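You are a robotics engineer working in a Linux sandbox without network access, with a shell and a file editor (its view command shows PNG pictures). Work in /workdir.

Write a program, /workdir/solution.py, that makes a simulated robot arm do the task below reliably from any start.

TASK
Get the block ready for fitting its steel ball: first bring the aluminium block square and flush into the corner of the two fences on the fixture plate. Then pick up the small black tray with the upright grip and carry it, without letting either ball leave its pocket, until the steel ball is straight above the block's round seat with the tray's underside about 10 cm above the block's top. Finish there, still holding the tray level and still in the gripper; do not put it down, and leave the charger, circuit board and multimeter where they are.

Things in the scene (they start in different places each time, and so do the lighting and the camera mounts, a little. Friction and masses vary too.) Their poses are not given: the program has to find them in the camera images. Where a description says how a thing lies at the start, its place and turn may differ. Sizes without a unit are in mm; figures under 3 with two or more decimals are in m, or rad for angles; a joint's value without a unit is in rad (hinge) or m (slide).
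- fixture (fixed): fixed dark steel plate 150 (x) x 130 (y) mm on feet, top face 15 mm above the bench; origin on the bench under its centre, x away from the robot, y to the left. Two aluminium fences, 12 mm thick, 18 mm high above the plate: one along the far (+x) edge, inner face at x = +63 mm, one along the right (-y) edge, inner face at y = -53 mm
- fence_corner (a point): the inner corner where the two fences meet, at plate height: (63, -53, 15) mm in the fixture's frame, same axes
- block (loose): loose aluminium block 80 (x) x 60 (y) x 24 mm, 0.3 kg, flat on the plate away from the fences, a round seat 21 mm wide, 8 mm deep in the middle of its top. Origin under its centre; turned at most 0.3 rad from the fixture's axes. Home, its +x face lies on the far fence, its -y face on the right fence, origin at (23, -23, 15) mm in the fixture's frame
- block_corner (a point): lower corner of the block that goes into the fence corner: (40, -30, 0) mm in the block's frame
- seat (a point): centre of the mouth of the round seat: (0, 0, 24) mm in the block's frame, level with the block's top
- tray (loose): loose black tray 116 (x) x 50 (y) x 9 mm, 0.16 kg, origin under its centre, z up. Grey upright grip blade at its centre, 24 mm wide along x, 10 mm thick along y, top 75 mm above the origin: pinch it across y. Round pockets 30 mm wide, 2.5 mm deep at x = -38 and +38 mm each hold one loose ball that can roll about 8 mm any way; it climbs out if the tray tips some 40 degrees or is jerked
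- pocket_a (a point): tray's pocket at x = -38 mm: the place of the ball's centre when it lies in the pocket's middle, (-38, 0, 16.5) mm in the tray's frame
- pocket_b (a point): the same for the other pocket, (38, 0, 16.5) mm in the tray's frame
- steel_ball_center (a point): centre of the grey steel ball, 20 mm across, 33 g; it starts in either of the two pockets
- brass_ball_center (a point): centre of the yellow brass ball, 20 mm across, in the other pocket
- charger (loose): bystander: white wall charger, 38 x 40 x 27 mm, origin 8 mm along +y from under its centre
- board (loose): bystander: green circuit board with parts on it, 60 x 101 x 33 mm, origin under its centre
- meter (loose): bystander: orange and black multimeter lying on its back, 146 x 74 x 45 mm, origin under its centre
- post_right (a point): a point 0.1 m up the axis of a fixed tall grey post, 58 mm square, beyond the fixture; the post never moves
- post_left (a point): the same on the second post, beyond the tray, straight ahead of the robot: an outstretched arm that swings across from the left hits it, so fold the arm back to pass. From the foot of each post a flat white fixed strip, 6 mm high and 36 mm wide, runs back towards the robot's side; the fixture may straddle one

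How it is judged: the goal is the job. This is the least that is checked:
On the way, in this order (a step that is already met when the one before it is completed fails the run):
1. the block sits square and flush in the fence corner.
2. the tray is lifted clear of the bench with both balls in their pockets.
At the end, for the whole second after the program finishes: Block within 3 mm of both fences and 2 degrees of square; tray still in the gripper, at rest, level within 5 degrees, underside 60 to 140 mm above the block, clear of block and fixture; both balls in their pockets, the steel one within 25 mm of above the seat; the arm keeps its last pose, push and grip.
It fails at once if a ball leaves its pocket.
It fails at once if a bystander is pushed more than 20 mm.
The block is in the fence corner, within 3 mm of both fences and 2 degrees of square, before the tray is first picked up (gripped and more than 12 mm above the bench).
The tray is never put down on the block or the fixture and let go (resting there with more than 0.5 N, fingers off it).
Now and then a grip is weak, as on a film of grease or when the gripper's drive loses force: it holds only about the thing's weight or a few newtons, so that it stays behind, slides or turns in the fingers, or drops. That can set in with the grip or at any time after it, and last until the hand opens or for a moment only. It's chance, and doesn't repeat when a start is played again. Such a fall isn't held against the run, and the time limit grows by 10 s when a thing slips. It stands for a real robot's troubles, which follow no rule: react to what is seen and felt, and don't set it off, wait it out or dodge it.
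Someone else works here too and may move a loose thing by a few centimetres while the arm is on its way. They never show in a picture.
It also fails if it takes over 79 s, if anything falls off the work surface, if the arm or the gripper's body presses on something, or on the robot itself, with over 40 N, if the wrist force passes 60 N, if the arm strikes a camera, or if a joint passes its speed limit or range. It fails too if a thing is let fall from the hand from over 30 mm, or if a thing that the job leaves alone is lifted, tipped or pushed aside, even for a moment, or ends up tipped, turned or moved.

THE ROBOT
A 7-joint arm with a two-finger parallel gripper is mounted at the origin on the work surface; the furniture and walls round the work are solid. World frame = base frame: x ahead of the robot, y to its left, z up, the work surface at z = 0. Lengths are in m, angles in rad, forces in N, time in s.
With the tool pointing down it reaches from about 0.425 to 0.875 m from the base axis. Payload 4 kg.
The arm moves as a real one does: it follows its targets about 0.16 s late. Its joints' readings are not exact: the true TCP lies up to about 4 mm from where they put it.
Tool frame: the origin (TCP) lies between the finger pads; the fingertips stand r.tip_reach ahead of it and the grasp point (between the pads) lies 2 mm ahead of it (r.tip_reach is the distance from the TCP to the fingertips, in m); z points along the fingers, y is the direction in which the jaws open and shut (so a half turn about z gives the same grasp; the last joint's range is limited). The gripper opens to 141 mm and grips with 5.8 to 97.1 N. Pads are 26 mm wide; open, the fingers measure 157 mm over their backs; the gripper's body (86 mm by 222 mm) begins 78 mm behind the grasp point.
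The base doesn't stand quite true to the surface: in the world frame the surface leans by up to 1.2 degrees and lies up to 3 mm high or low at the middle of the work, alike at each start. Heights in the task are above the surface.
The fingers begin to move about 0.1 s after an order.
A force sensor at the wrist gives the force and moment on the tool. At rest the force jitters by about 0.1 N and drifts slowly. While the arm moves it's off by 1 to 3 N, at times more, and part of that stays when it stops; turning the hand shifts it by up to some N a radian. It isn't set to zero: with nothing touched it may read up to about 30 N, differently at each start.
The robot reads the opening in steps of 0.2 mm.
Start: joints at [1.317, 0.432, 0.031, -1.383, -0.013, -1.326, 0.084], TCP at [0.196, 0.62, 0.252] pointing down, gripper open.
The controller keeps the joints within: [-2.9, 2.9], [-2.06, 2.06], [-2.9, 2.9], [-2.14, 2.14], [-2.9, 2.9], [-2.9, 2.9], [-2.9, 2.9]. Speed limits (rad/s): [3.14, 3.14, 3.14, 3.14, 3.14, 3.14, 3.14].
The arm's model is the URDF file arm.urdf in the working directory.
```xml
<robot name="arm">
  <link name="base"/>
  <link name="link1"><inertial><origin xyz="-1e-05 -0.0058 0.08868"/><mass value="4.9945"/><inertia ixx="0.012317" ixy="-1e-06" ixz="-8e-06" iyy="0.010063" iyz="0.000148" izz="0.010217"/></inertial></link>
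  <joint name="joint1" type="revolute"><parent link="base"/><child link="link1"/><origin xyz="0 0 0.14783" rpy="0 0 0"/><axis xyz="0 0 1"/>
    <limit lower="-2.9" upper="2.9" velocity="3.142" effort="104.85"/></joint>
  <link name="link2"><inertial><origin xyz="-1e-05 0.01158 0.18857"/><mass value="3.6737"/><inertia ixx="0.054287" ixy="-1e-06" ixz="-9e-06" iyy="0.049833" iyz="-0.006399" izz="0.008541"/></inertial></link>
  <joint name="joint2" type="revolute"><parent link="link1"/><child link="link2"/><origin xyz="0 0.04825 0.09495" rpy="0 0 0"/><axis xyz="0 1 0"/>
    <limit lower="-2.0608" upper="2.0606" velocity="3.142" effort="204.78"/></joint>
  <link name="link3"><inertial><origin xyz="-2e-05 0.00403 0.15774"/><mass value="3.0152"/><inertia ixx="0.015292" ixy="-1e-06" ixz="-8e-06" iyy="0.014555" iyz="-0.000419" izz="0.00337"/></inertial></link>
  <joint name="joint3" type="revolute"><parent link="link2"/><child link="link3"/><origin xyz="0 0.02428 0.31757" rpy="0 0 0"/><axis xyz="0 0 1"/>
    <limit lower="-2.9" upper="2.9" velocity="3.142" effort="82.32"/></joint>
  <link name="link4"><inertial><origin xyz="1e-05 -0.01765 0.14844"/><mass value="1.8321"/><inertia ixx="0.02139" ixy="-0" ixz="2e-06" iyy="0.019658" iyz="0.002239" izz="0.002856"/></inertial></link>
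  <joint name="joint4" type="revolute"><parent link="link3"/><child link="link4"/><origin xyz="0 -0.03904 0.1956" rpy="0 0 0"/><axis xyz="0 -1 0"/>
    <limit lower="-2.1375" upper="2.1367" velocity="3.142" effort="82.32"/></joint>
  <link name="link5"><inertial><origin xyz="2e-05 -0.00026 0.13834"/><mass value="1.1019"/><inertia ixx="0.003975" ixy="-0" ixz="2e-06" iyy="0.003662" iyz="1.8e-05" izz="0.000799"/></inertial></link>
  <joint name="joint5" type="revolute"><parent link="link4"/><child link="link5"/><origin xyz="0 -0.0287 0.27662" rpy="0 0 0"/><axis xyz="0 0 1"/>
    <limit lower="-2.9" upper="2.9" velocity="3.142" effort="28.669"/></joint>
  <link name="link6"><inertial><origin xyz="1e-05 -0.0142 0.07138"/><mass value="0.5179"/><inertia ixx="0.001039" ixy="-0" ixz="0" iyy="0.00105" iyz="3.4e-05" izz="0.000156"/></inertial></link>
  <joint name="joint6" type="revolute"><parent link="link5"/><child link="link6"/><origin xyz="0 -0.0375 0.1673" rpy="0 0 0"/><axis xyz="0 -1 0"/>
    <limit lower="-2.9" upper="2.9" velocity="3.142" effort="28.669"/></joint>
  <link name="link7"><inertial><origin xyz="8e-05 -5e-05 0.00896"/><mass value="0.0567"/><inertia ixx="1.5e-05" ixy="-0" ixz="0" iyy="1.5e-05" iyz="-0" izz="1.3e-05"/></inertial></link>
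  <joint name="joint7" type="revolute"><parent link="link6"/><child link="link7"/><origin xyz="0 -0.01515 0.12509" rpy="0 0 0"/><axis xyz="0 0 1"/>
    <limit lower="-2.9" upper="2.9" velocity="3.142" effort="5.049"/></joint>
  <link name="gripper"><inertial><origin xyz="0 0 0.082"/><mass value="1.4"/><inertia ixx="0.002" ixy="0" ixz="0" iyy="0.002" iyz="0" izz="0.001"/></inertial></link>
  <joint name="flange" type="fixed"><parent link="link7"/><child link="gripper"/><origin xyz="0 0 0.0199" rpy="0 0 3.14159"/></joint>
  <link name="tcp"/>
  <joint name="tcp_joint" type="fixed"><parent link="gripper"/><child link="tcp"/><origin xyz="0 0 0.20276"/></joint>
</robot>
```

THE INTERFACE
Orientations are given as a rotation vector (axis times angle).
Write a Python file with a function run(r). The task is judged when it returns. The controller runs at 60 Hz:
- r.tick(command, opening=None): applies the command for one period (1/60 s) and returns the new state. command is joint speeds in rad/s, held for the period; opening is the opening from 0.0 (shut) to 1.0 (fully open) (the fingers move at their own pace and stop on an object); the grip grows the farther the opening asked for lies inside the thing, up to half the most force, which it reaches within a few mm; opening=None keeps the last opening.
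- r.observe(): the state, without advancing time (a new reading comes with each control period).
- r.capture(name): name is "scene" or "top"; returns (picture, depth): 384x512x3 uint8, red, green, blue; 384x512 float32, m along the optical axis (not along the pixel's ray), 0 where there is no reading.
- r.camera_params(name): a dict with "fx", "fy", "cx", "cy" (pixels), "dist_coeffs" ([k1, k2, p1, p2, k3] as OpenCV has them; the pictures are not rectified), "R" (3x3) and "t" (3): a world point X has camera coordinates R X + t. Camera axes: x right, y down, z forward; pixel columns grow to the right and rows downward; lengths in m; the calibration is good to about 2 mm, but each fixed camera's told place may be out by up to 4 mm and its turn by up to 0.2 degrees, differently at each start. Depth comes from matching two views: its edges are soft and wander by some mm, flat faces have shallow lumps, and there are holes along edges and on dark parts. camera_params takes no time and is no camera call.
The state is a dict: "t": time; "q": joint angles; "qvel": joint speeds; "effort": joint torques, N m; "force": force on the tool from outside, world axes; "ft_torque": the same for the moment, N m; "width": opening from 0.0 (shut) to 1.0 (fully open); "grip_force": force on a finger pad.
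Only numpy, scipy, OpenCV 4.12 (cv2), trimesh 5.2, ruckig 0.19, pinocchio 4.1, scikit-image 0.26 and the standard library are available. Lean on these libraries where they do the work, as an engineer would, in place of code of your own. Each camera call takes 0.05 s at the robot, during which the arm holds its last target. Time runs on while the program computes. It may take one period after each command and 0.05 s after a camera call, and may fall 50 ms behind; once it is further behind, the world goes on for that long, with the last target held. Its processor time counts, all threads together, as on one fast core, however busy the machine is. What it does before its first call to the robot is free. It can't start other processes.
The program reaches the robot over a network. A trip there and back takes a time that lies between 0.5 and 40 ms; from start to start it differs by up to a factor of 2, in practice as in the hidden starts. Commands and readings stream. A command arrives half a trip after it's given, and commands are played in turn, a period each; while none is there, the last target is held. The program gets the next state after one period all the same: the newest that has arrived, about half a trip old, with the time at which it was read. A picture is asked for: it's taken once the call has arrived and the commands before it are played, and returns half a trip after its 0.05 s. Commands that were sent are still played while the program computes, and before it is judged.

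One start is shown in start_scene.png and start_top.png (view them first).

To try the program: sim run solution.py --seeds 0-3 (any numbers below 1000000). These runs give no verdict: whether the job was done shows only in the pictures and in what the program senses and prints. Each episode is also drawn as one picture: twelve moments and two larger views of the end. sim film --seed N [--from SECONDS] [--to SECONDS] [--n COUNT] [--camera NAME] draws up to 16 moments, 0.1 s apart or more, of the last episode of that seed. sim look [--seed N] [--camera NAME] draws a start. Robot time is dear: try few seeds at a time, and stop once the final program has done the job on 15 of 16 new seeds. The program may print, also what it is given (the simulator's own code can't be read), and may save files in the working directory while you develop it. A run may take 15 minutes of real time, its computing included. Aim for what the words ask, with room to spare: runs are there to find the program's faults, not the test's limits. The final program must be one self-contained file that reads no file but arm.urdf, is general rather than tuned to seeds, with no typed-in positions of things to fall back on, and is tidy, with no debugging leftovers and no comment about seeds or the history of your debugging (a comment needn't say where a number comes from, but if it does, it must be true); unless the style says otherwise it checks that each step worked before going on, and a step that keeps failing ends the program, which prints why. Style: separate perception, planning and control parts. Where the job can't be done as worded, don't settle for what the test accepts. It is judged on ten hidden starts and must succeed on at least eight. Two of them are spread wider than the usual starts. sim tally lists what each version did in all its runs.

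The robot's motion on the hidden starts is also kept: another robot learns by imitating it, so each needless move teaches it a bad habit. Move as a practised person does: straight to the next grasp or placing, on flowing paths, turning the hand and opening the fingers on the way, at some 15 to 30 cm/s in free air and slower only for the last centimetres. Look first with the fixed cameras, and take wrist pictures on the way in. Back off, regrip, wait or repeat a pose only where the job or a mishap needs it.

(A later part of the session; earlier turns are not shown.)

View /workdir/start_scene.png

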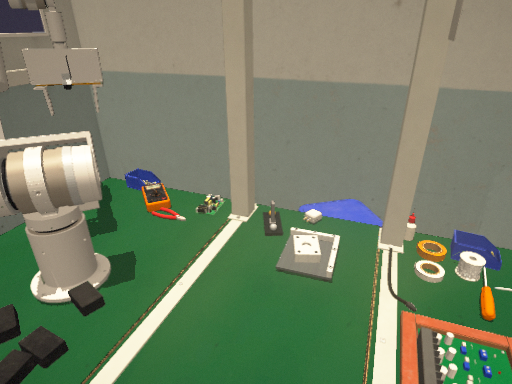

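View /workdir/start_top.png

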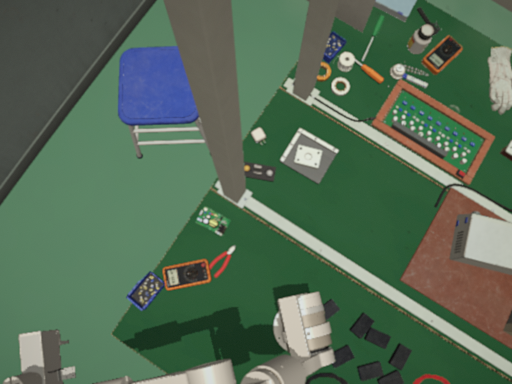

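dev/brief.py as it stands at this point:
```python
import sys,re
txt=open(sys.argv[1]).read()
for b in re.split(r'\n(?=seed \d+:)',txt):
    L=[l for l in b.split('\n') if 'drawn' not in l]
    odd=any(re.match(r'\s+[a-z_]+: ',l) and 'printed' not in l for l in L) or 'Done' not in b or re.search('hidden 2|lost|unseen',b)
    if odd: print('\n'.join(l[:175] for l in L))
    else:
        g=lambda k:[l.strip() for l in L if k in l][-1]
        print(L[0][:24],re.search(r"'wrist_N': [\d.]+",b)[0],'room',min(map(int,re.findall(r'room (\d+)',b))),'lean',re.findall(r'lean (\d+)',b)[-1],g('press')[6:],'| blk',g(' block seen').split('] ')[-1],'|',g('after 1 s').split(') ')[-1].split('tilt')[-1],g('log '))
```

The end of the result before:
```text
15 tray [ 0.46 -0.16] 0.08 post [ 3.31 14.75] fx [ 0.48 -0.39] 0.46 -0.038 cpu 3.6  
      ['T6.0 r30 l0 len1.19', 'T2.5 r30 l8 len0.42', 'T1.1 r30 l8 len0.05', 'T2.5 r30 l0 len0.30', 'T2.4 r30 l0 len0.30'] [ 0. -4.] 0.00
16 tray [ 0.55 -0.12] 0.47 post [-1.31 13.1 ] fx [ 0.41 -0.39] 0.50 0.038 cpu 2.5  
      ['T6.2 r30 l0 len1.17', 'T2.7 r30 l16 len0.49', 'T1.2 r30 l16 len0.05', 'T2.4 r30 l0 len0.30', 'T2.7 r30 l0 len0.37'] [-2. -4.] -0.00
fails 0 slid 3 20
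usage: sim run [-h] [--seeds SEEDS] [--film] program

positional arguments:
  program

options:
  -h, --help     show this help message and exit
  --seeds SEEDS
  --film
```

```bash
cd /workdir; sim run trial.py --seeds 200-203 > dev/r200.txt; python dev/brief.py dev/r200.txt; head -30 dev/r200.txt | cut -c1-220
```

```text
seed 200: ran (16.25 s,  'wrist_N': 12.83 room 35 lean 0 ress True [8.7 7.8] Fz -0.5 meas [-6.2  3.7 41.4] | blk [-0.5  1.1  0.7] |  1.0 pocket-seat [ -0.8  -3.  100.6] log 251778
seed 201: ran (22.92 s, 0.87 s of it while the program computed)
  peaks (forces smoothed over 0.04 s; joint_speed as a share of its limit): {'wrist_N': 18.94, 'joint_speed': 0.43}
  printed:
     0.31 survey fx [ 506.9 -387.6   22.6] gaps [36.2 35.7  3.5] tray [ 531.  -123.4   14.7] steel -0.038 post [-18.6 123.6]
     4.62  block seen 1 [83.6 80.5] [36.  35.8  3.6]
     6.52 move from  0.38 room 35 lean 0 -> None load [-2.9  3.5  2.3]
     6.55 press True [5.7] Fz 3.8 meas [-16.7   1.4  41.3]
     7.55 press True [ 7.7 10.3] Fz 6.4 meas [-5.7  1.3 41.5]
     7.61  tray seen 1 [58.9 67.3] [ 531.4 -122.1   15. ]
    take_tray: the hand has no room where the tray stands
    10.05  tray seen 1 [49.4 66.2] [ 531.5 -122.5   14.7]
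    10.05  block seen 1 [72.6 80.4] [-0.4  1.2  0.6]
    10.85 move from  8.18 room 28 lean 8 -> None load [ 0.1 -0.2 -0.3]
    11.35 close True w 23.6 gf 49 [-1.1 -0.3  0.3]
    13.05 move from 11.35 room 28 lean 8 -> None load [ 0.3 -0.1  2. ]
    15.51  tray seen 1 [63.7 69.6] [ 492.  -194.8   15. ]
    15.51  block seen 1 [70.2 79.9] [-0.3  1.4  0.7]
    16.31 move from 13.57 room 33 lean 0 -> None load [ 0.1 -0.5 -0.2]
    16.81 close True w 9.8 gf 49 [ 0.3 -0.   0.7]
    17.64  carried [69.4 69.4] d [ 0.1 -1.   2.7] [-0.   0.9  1.3] tilt 1.2 pocket-seat [-87.1 193.4  -1.6]
    19.27 move from 16.87 room 27 lean 0 -> None load [-0.  -0.3  0. ]
    20.49  carried [73.4 73.4] d [ 0.2 -1.1  1.9] [-0.   0.1  0.7] tilt 0.4 pocket-seat [ -1.8  -2.2 101.9]
    20.51  block seen 1 [74.5 82.6] [-0.2  1.4  0.9]
    Done: the block is in the corner and the steel ball is held above its seat.
      after 1 s:21.62  carried [70.2 72.4] d [ 0.2 -1.1  1.9] [-0.   0.1  0.6] tilt 0.4 pocket-seat [ -1.8  -2.4 102. ]
    log 195719
seed 202: ran (17.02 s,  'wrist_N': 14.97 room 17 lean 32 ress True [9.4 8. ] Fz 1.1 meas [-7.1  3.2 41.6] | blk [-1.3  0.8  0.1] |  0.7 pocket-seat [ -0.8  -1.6 100.2] log 139772
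seed 203: ran (15.56 s,  'wrist_N': 12.09 room 35 lean 8 ress True [8.7 7.3] Fz -0.4 meas [-8.  4. 41.] | blk [-0.3  0.8  0.5] |  0.4 pocket-seat [  0.5  -3.1 100.7] log 233823
seed 200: ran (16.25 s, 0.47 s of it while the program computed)
  peaks (forces smoothed over 0.04 s; joint_speed as a share of its limit): {'wrist_N': 12.83, 'joint_speed': 0.21}
  printed:
     0.37 survey fx [ 374.3 -418.8   31.7] gaps [35.7 32.7 11.1] tray [ 447.9 -242.4   23.3] steel -0.038 post [119.3 199.3]
     4.83  block seen 1 [78.8 79.1] [35.3 32.5 11. ]
     6.60 move from  0.47 room 35 lean 0 -> None load [-3.9  3.2  1.2]
     6.62 press True [5.5] Fz 1.9 meas [-16.5   3.6  40.9]
     7.57 press True [8.7 7.8] Fz -0.5 meas [-6.2  3.7 41.4]
     7.62  tray seen 1 [40.  65.4] [ 448.6 -243.5   21.8]
     9.36  tray seen 1 [65.  74.8] [ 448.3 -242.    23.6]
     9.36  block seen 1 [70.6 82.1] [-0.6  0.8  0.5]
    10.16 move from  7.74 room 35 lean 0 -> None load [-0.2  0.1 -0.1]
    10.66 close True w 9.8 gf 49 [-0.4  0.7  1.4]
    11.42  carried [56.  67.1] d [ 0.1 -2.3 -0.1] [-0.   0.9  1.5] tilt 1.1 pocket-seat [  7.1 165.1  -2. ]
    12.80 move from 10.66 room 35 lean 0 -> None load [-0.1 -0.3 -0.1]
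    13.82  carried [55.5 65.4] d [ 0.1 -2.  -0.2] [-0.   0.8  1.2] tilt 1.0 pocket-seat [ -0.4  -2.7 100.9]
    13.83  block seen 1 [74.5 77.7] [-0.5  1.1  0.7]
    Done: the block is in the corner and the steel ball is held above its seat.
      after 1 s:14.95  carried [56.  66.5] d [ 0.1 -1.9 -0.4] [-0.   0.8  1.2] tilt 1.0 pocket-seat [ -0.8  -3.  100.6]
    log 251778
seed 201: ran (22.92 s, 0.87 s of it while the program computed)
  peaks (forces smoothed over 0.04 s; joint_speed as a share of its limit): {'wrist_N': 18.94, 'joint_speed': 0.43}
  printed:
     0.31 survey fx [ 506.9 -387.6   22.6] gaps [36.2 35.7  3.5] tray [ 531.  -123.4   14.7] steel -0.038 post [-18.6 123.6]
     4.62  block seen 1 [83.6 80.5] [36.  35.8  3.6]
     6.52 move from  0.38 room 35 lean 0 -> None load [-2.9  3.5  2.3]
     6.55 press True [5.7] Fz 3.8 meas [-16.7   1.4  41.3]
     7.55 press True [ 7.7 10.3] Fz 6.4 meas [-5.7  1.3 41.5]
     7.61  tray seen 1 [58.9 67.3] [ 531.4 -122.1   15. ]
    take_tray: the hand has no room where the tray stands
```

```bash
cd /workdir; sim run solution.py --seeds 210-217 > dev/f1.txt; cut -c1-200 dev/f1.txt; ls pics | tail
```

```text
seed 210: ran (15.2 s, 0.33 s of it while the program computed)
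  peaks (forces smoothed over 0.04 s; joint_speed as a share of its limit): {'wrist_N': 15.91, 'joint_speed': 0.42}
  printed:
    Done: the block is in the corner and the steel ball is held above its seat.
seed 211: ran (18.89 s, 0.9 s of it while the program computed)
  peaks (forces smoothed over 0.04 s; joint_speed as a share of its limit): {'wrist_N': 14.57, 'joint_speed': 0.46}
  printed:
    take_tray: the hand has no room where the tray stands
    Done: the block is in the corner and the steel ball is held above its seat.
seed 212: ran (15.74 s, 0.41 s of it while the program computed)
  peaks (forces smoothed over 0.04 s; joint_speed as a share of its limit): {'wrist_N': 14.15, 'joint_speed': 0.43}
  printed:
    carry_tray: the grip has lost its force
    Done: the block is in the corner and the steel ball is held above its seat.
seed 213: ran (13.92 s, 0.38 s of it while the program computed)
  peaks (forces smoothed over 0.04 s; joint_speed as a share of its limit): {'wrist_N': 16.7, 'joint_speed': 0.43}
  printed:
    Done: the block is in the corner and the steel ball is held above its seat.
seed 214: ran (14.39 s, 0.33 s of it while the program computed)
  peaks (forces smoothed over 0.04 s; joint_speed as a share of its limit): {'wrist_N': 16.31, 'joint_speed': 0.42}
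  printed:
    Done: the block is in the corner and the steel ball is held above its seat.
seed 215: ran (14.63 s, 0.38 s of it while the program computed)
  peaks (forces smoothed over 0.04 s; joint_speed as a share of its limit): {'wrist_N': 13.11, 'joint_speed': 0.38}
  printed:
    Done: the block is in the corner and the steel ball is held above its seat.
seed 216: ran (14.3 s, 0.36 s of it while the program computed)
  peaks (forces smoothed over 0.04 s; joint_speed as a share of its limit): {'wrist_N': 15.02, 'joint_speed': 0.43}
  printed:
    Done: the block is in the corner and the steel ball is held above its seat.
seed 217: ran (19.62 s, 0.68 s of it while the program computed)
  peaks (forces smoothed over 0.04 s; joint_speed as a share of its limit): {'wrist_N': 12.83, 'joint_speed': 0.44}
  printed:
    take_tray: the hand has no room where the tray stands
    Done: the block is in the corner and the steel ball is held above its seat.
seed 210 drawn, picture: /workdir/pics/film_71_210.png
seed 211 drawn, picture: /workdir/pics/film_71_211.png
seed 212 drawn, picture: /workdir/pics/film_71_212.png
seed 213 drawn, picture: /workdir/pics/film_71_213.png
seed 214 drawn, picture: /workdir/pics/film_71_214.png
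seed 215 drawn, picture: /workdir/pics/film_71_215.png
seed 216 drawn, picture: /workdir/pics/film_71_216.png
seed 217 drawn, picture: /workdir/pics/film_71_217.png
8 run
film_71_213.png
film_71_214.png
film_71_215.png
film_71_216.png
film_71_217.png
look_1.png
look_2.png
look_3.png
look_4.png
part_0_0.png
```

```bash
cd /workdir; sim run solution.py --seeds 218-225 > dev/f2.txt; cut -c1-200 dev/f2.txt; sim tally | tail -4
```

View /workdir/pics/film_71_212.png

```text
seed 218: ran (14.64 s, 0.34 s of it while the program computed)
  peaks (forces smoothed over 0.04 s; joint_speed as a share of its limit): {'wrist_N': 13.18, 'joint_speed': 0.42}
  printed:
    Done: the block is in the corner and the steel ball is held above its seat.
seed 219: ran (15.27 s, 0.28 s of it while the program computed)
  peaks (forces smoothed over 0.04 s; joint_speed as a share of its limit): {'wrist_N': 17.14, 'joint_speed': 0.27}
  printed:
    Done: the block is in the corner and the steel ball is held above its seat.
seed 220: ran (15.3 s, 0.38 s of it while the program computed)
  peaks (forces smoothed over 0.04 s; joint_speed as a share of its limit): {'wrist_N': 14.79, 'joint_speed': 0.22}
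  printed:
    Done: the block is in the corner and the steel ball is held above its seat.
seed 221: ran (14.07 s, 0.28 s of it while the program computed)
  peaks (forces smoothed over 0.04 s; joint_speed as a share of its limit): {'wrist_N': 15.93, 'joint_speed': 0.37}
  printed:
    Done: the block is in the corner and the steel ball is held above its seat.
seed 222: ran (14.42 s, 0.4 s of it while the program computed)
  peaks (forces smoothed over 0.04 s; joint_speed as a share of its limit): {'wrist_N': 16.84, 'joint_speed': 0.43}
  printed:
    Done: the block is in the corner and the steel ball is held above its seat.
seed 223: ran (13.6 s, 0.35 s of it while the program computed)
  peaks (forces smoothed over 0.04 s; joint_speed as a share of its limit): {'wrist_N': 15.08, 'joint_speed': 0.43}
  printed:
    Done: the block is in the corner and the steel ball is held above its seat.
seed 224: ran (15.06 s, 0.36 s of it while the program computed)
  peaks (forces smoothed over 0.04 s; joint_speed as a share of its limit): {'wrist_N': 12.9, 'joint_speed': 0.2}
  printed:
    Done: the block is in the corner and the steel ball is held above its seat.
seed 225: ran (14.7 s, 0.36 s of it while the program computed)
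  peaks (forces smoothed over 0.04 s; joint_speed as a share of its limit): {'wrist_N': 14.09, 'joint_speed': 0.43}
  printed:
    Done: the block is in the corner and the steel ball is held above its seat.
seed 218 drawn, picture: /workdir/pics/film_79_218.png
seed 219 drawn, picture: /workdir/pics/film_79_219.png
seed 220 drawn, picture: /workdir/pics/film_79_220.png
seed 221 drawn, picture: /workdir/pics/film_79_221.png
seed 222 drawn, picture: /workdir/pics/film_79_222.png
seed 223 drawn, picture: /workdir/pics/film_79_223.png
seed 224 drawn, picture: /workdir/pics/film_79_224.png
seed 225 drawn, picture: /workdir/pics/film_79_225.png
8 run
version 17, trial.py: 12 runs, on seeds 20-31; peak wrist force 18 N, highest fall 0 mm, largest shift of a thing to be left alone 0 mm
version 18, trial.py: 4 runs, on seeds 0,9,24,30; peak wrist force 16 N, highest fall 0 mm, largest shift of a thing to be left alone 0 mm
version 19, trial.py: 4 runs, on seeds 200-203; peak wrist force 19 N, highest fall 0 mm, largest shift of a thing to be left alone 0 mm
version 20, solution.py as it stands: 16 runs, on seeds 210-225; peak wrist force 17 N, highest fall 0 mm, largest shift of a thing to be left alone 0 mm
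```

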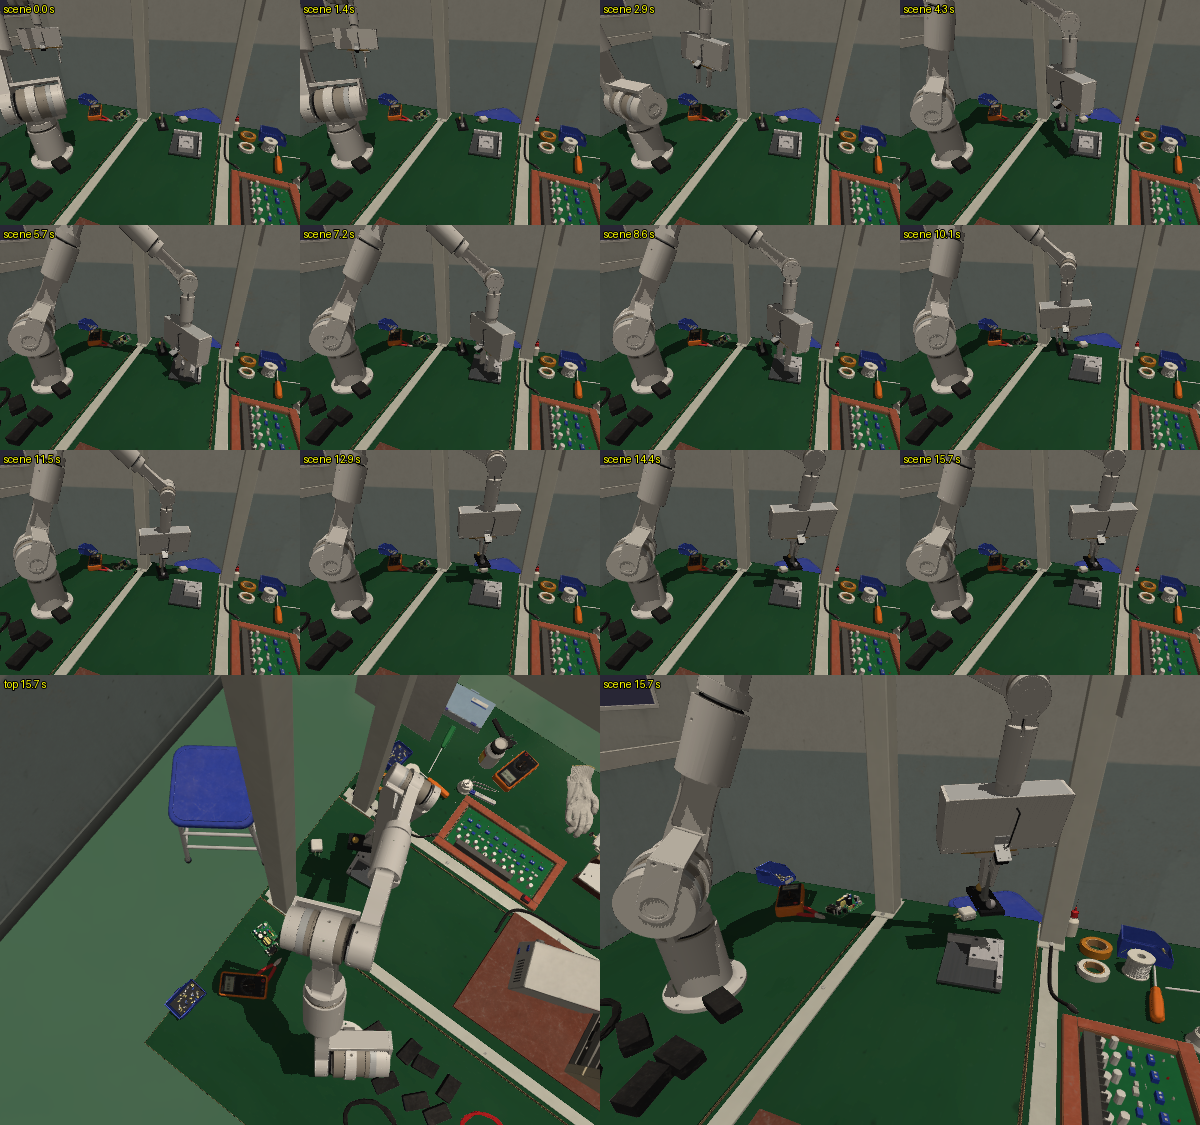

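```bash
cd /workdir; python - <<'EOF'
import cv2,glob,numpy as np
fs=sorted(glob.glob('pics/film_7[19]_2[12]*.png'),key=lambda f:f[-7:])
T=[]
for f in fs:
    im=cv2.imread(f)[675:,600:]
    c=cv2.resize(im[150:380,270:480],None,fx=2.2,fy=2.2,interpolation=cv2.INTER_CUBIC)
    c=np.clip(c.astype(float)*1.4,0,255).astype(np.uint8)
    cv2.putText(c,f[-7:-4],(4,24),0,.8,(0,255,255),2); T.append(c)
for k in (0,1):
    t=T[8*k:8*k+8]; cv2.imwrite(f'dev/end{k}.png',np.vstack([np.hstack(t[:4]),np.hstack(t[4:])]))
print(len(fs))
EOF
```

View /workdir/dev/end0.png

View /workdir/dev/end1.png

```text
16
```

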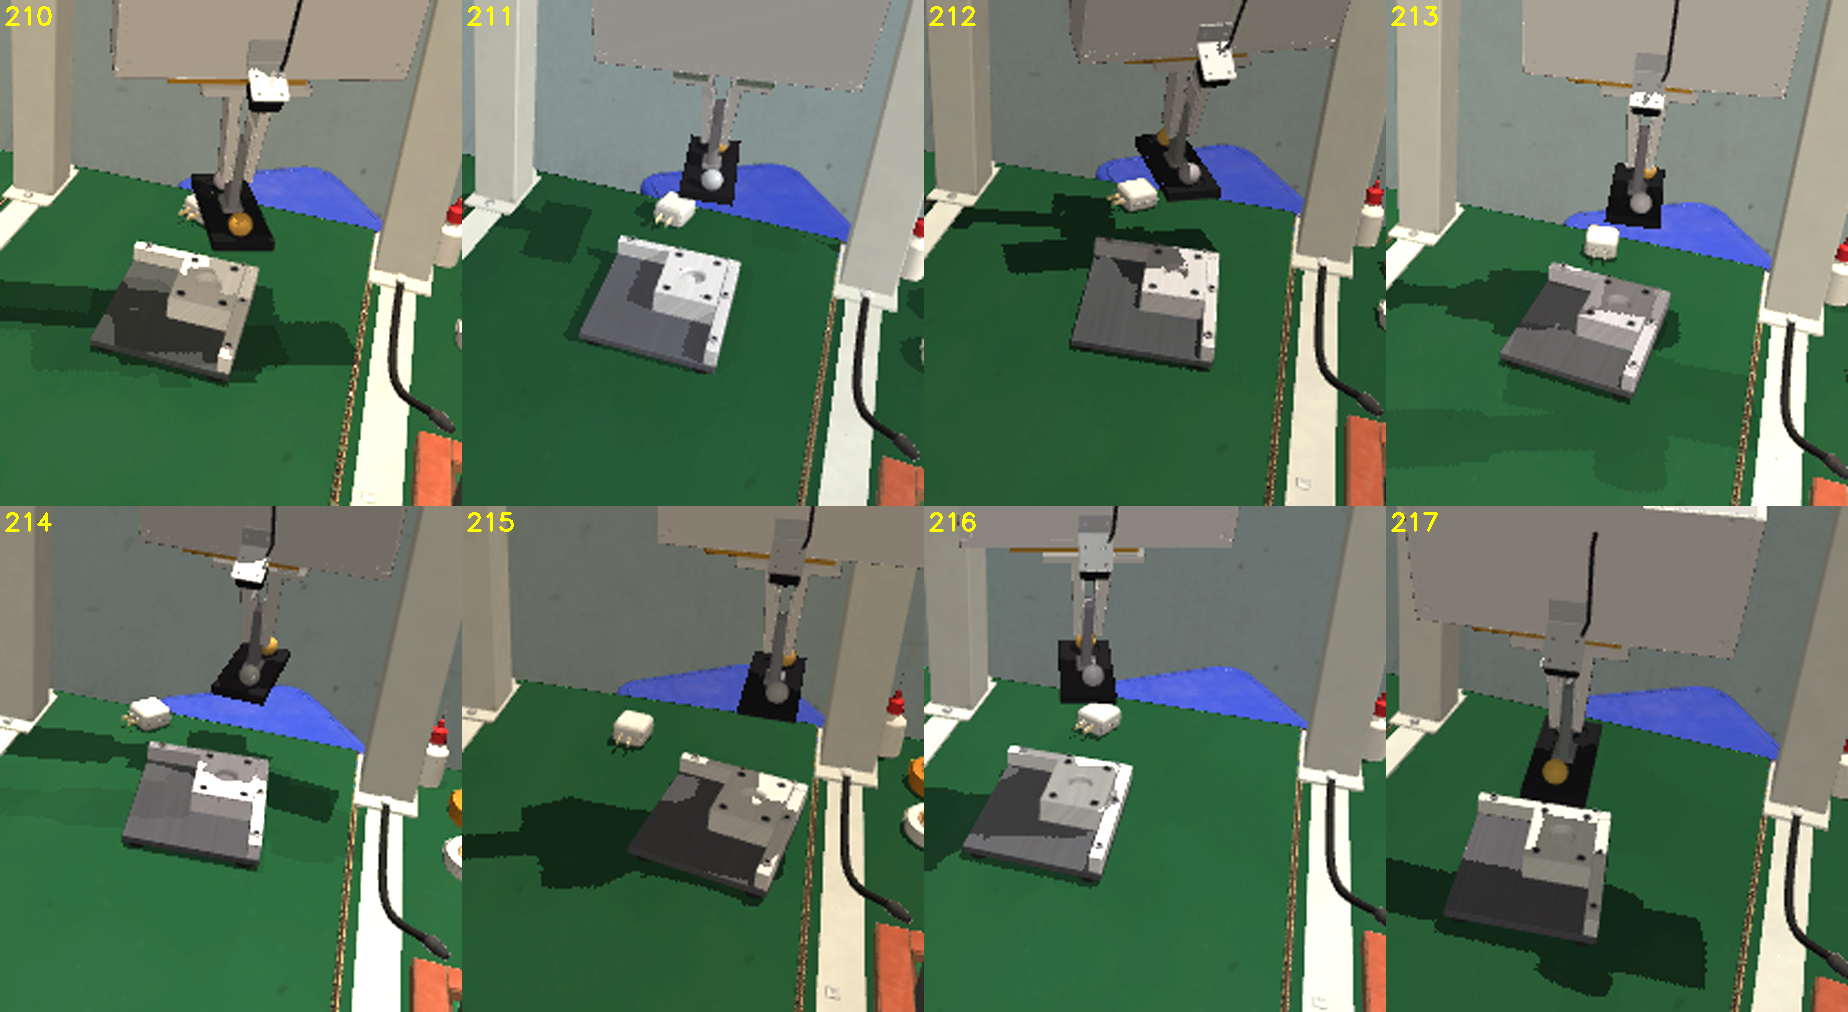

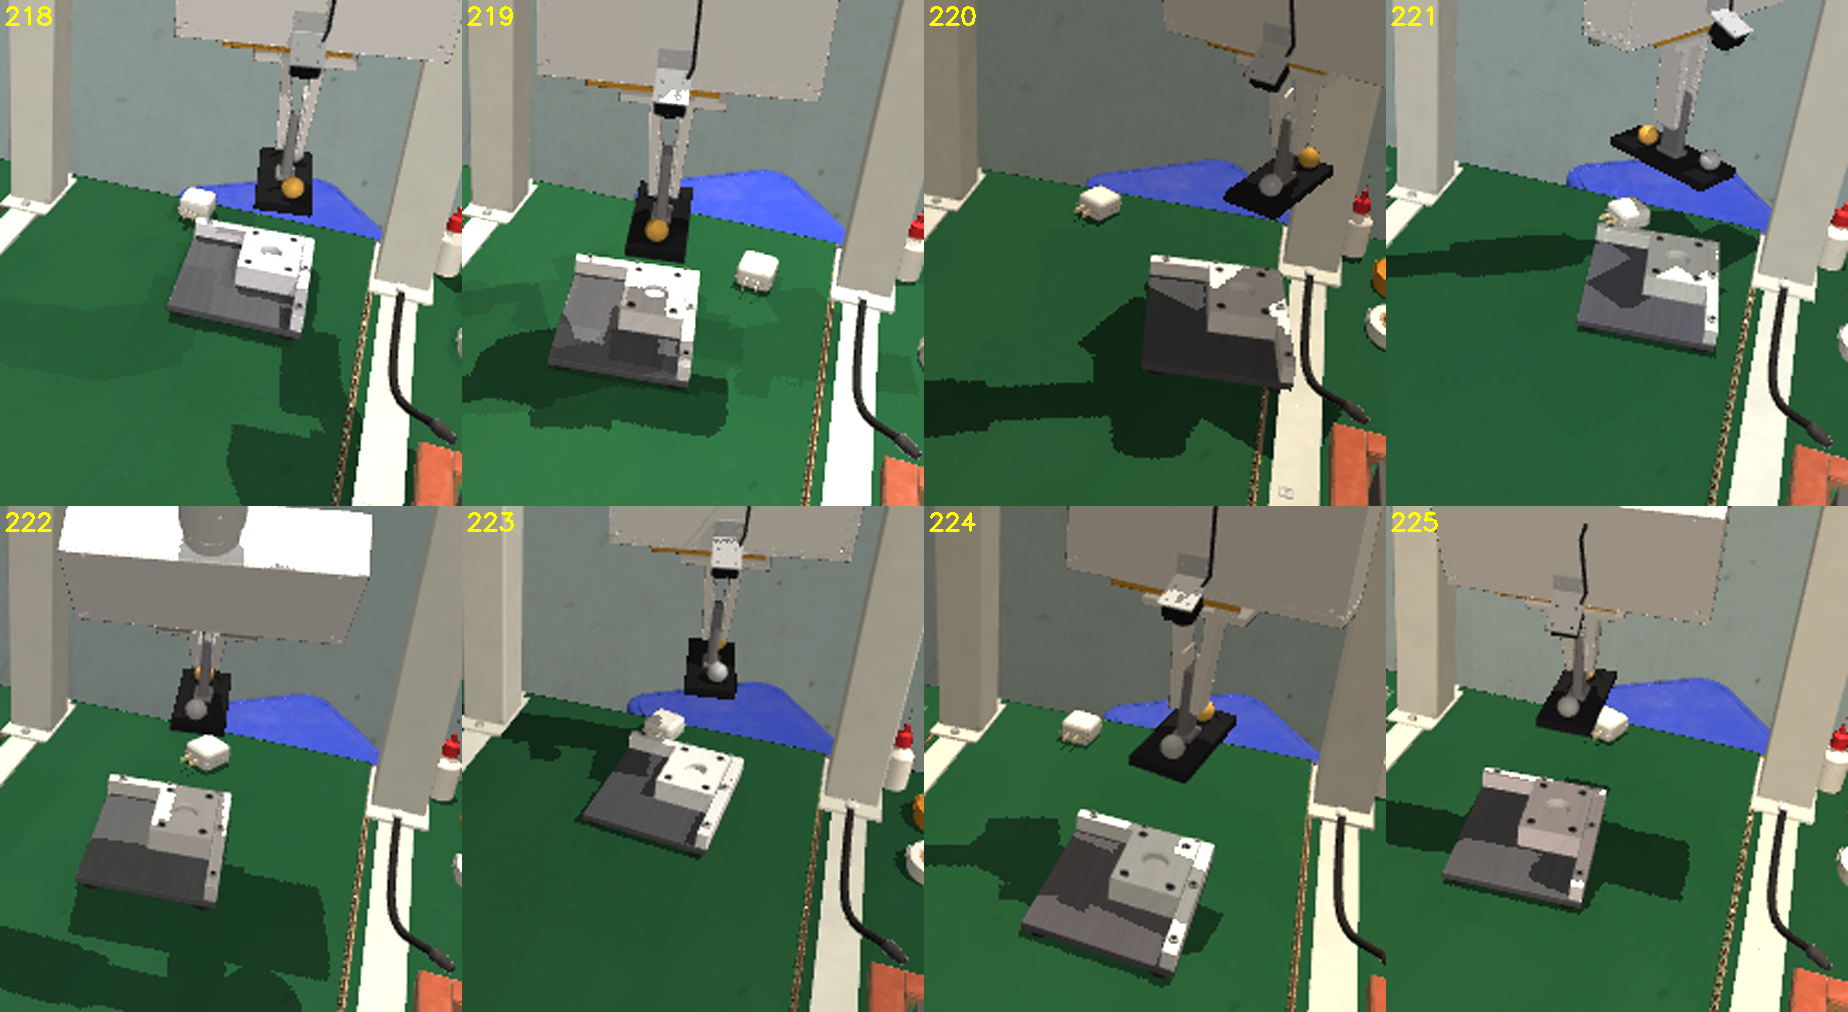

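```bash
cd /workdir; rm -f fault.py trial.py; ls; grep -n "open(\|print(\|pickle\|urdf" solution.py; sim tally | tail -2
```

```text
arm.urdf
data
dev
pics
solution.py
start_scene.png
start_top.png
590:        self.model = pin.buildModelFromUrdf("arm.urdf")
1185:    def open(self):
1227:                print(f"{step.__name__}: {trouble}")
1324:            control.open()
1406:            control.open()
1424:        self.control.open()
1485:        print("Done: the block is in the corner and the steel ball is held above its seat.")
1487:        print(f"Stopped: {error}")
version 19, trial.py: 4 runs, on seeds 200-203; peak wrist force 19 N, highest fall 0 mm, largest shift of a thing to be left alone 0 mm
version 20, solution.py as it stands: 16 runs, on seeds 210-225; peak wrist force 17 N, highest fall 0 mm, largest shift of a thing to be left alone 0 mm
```

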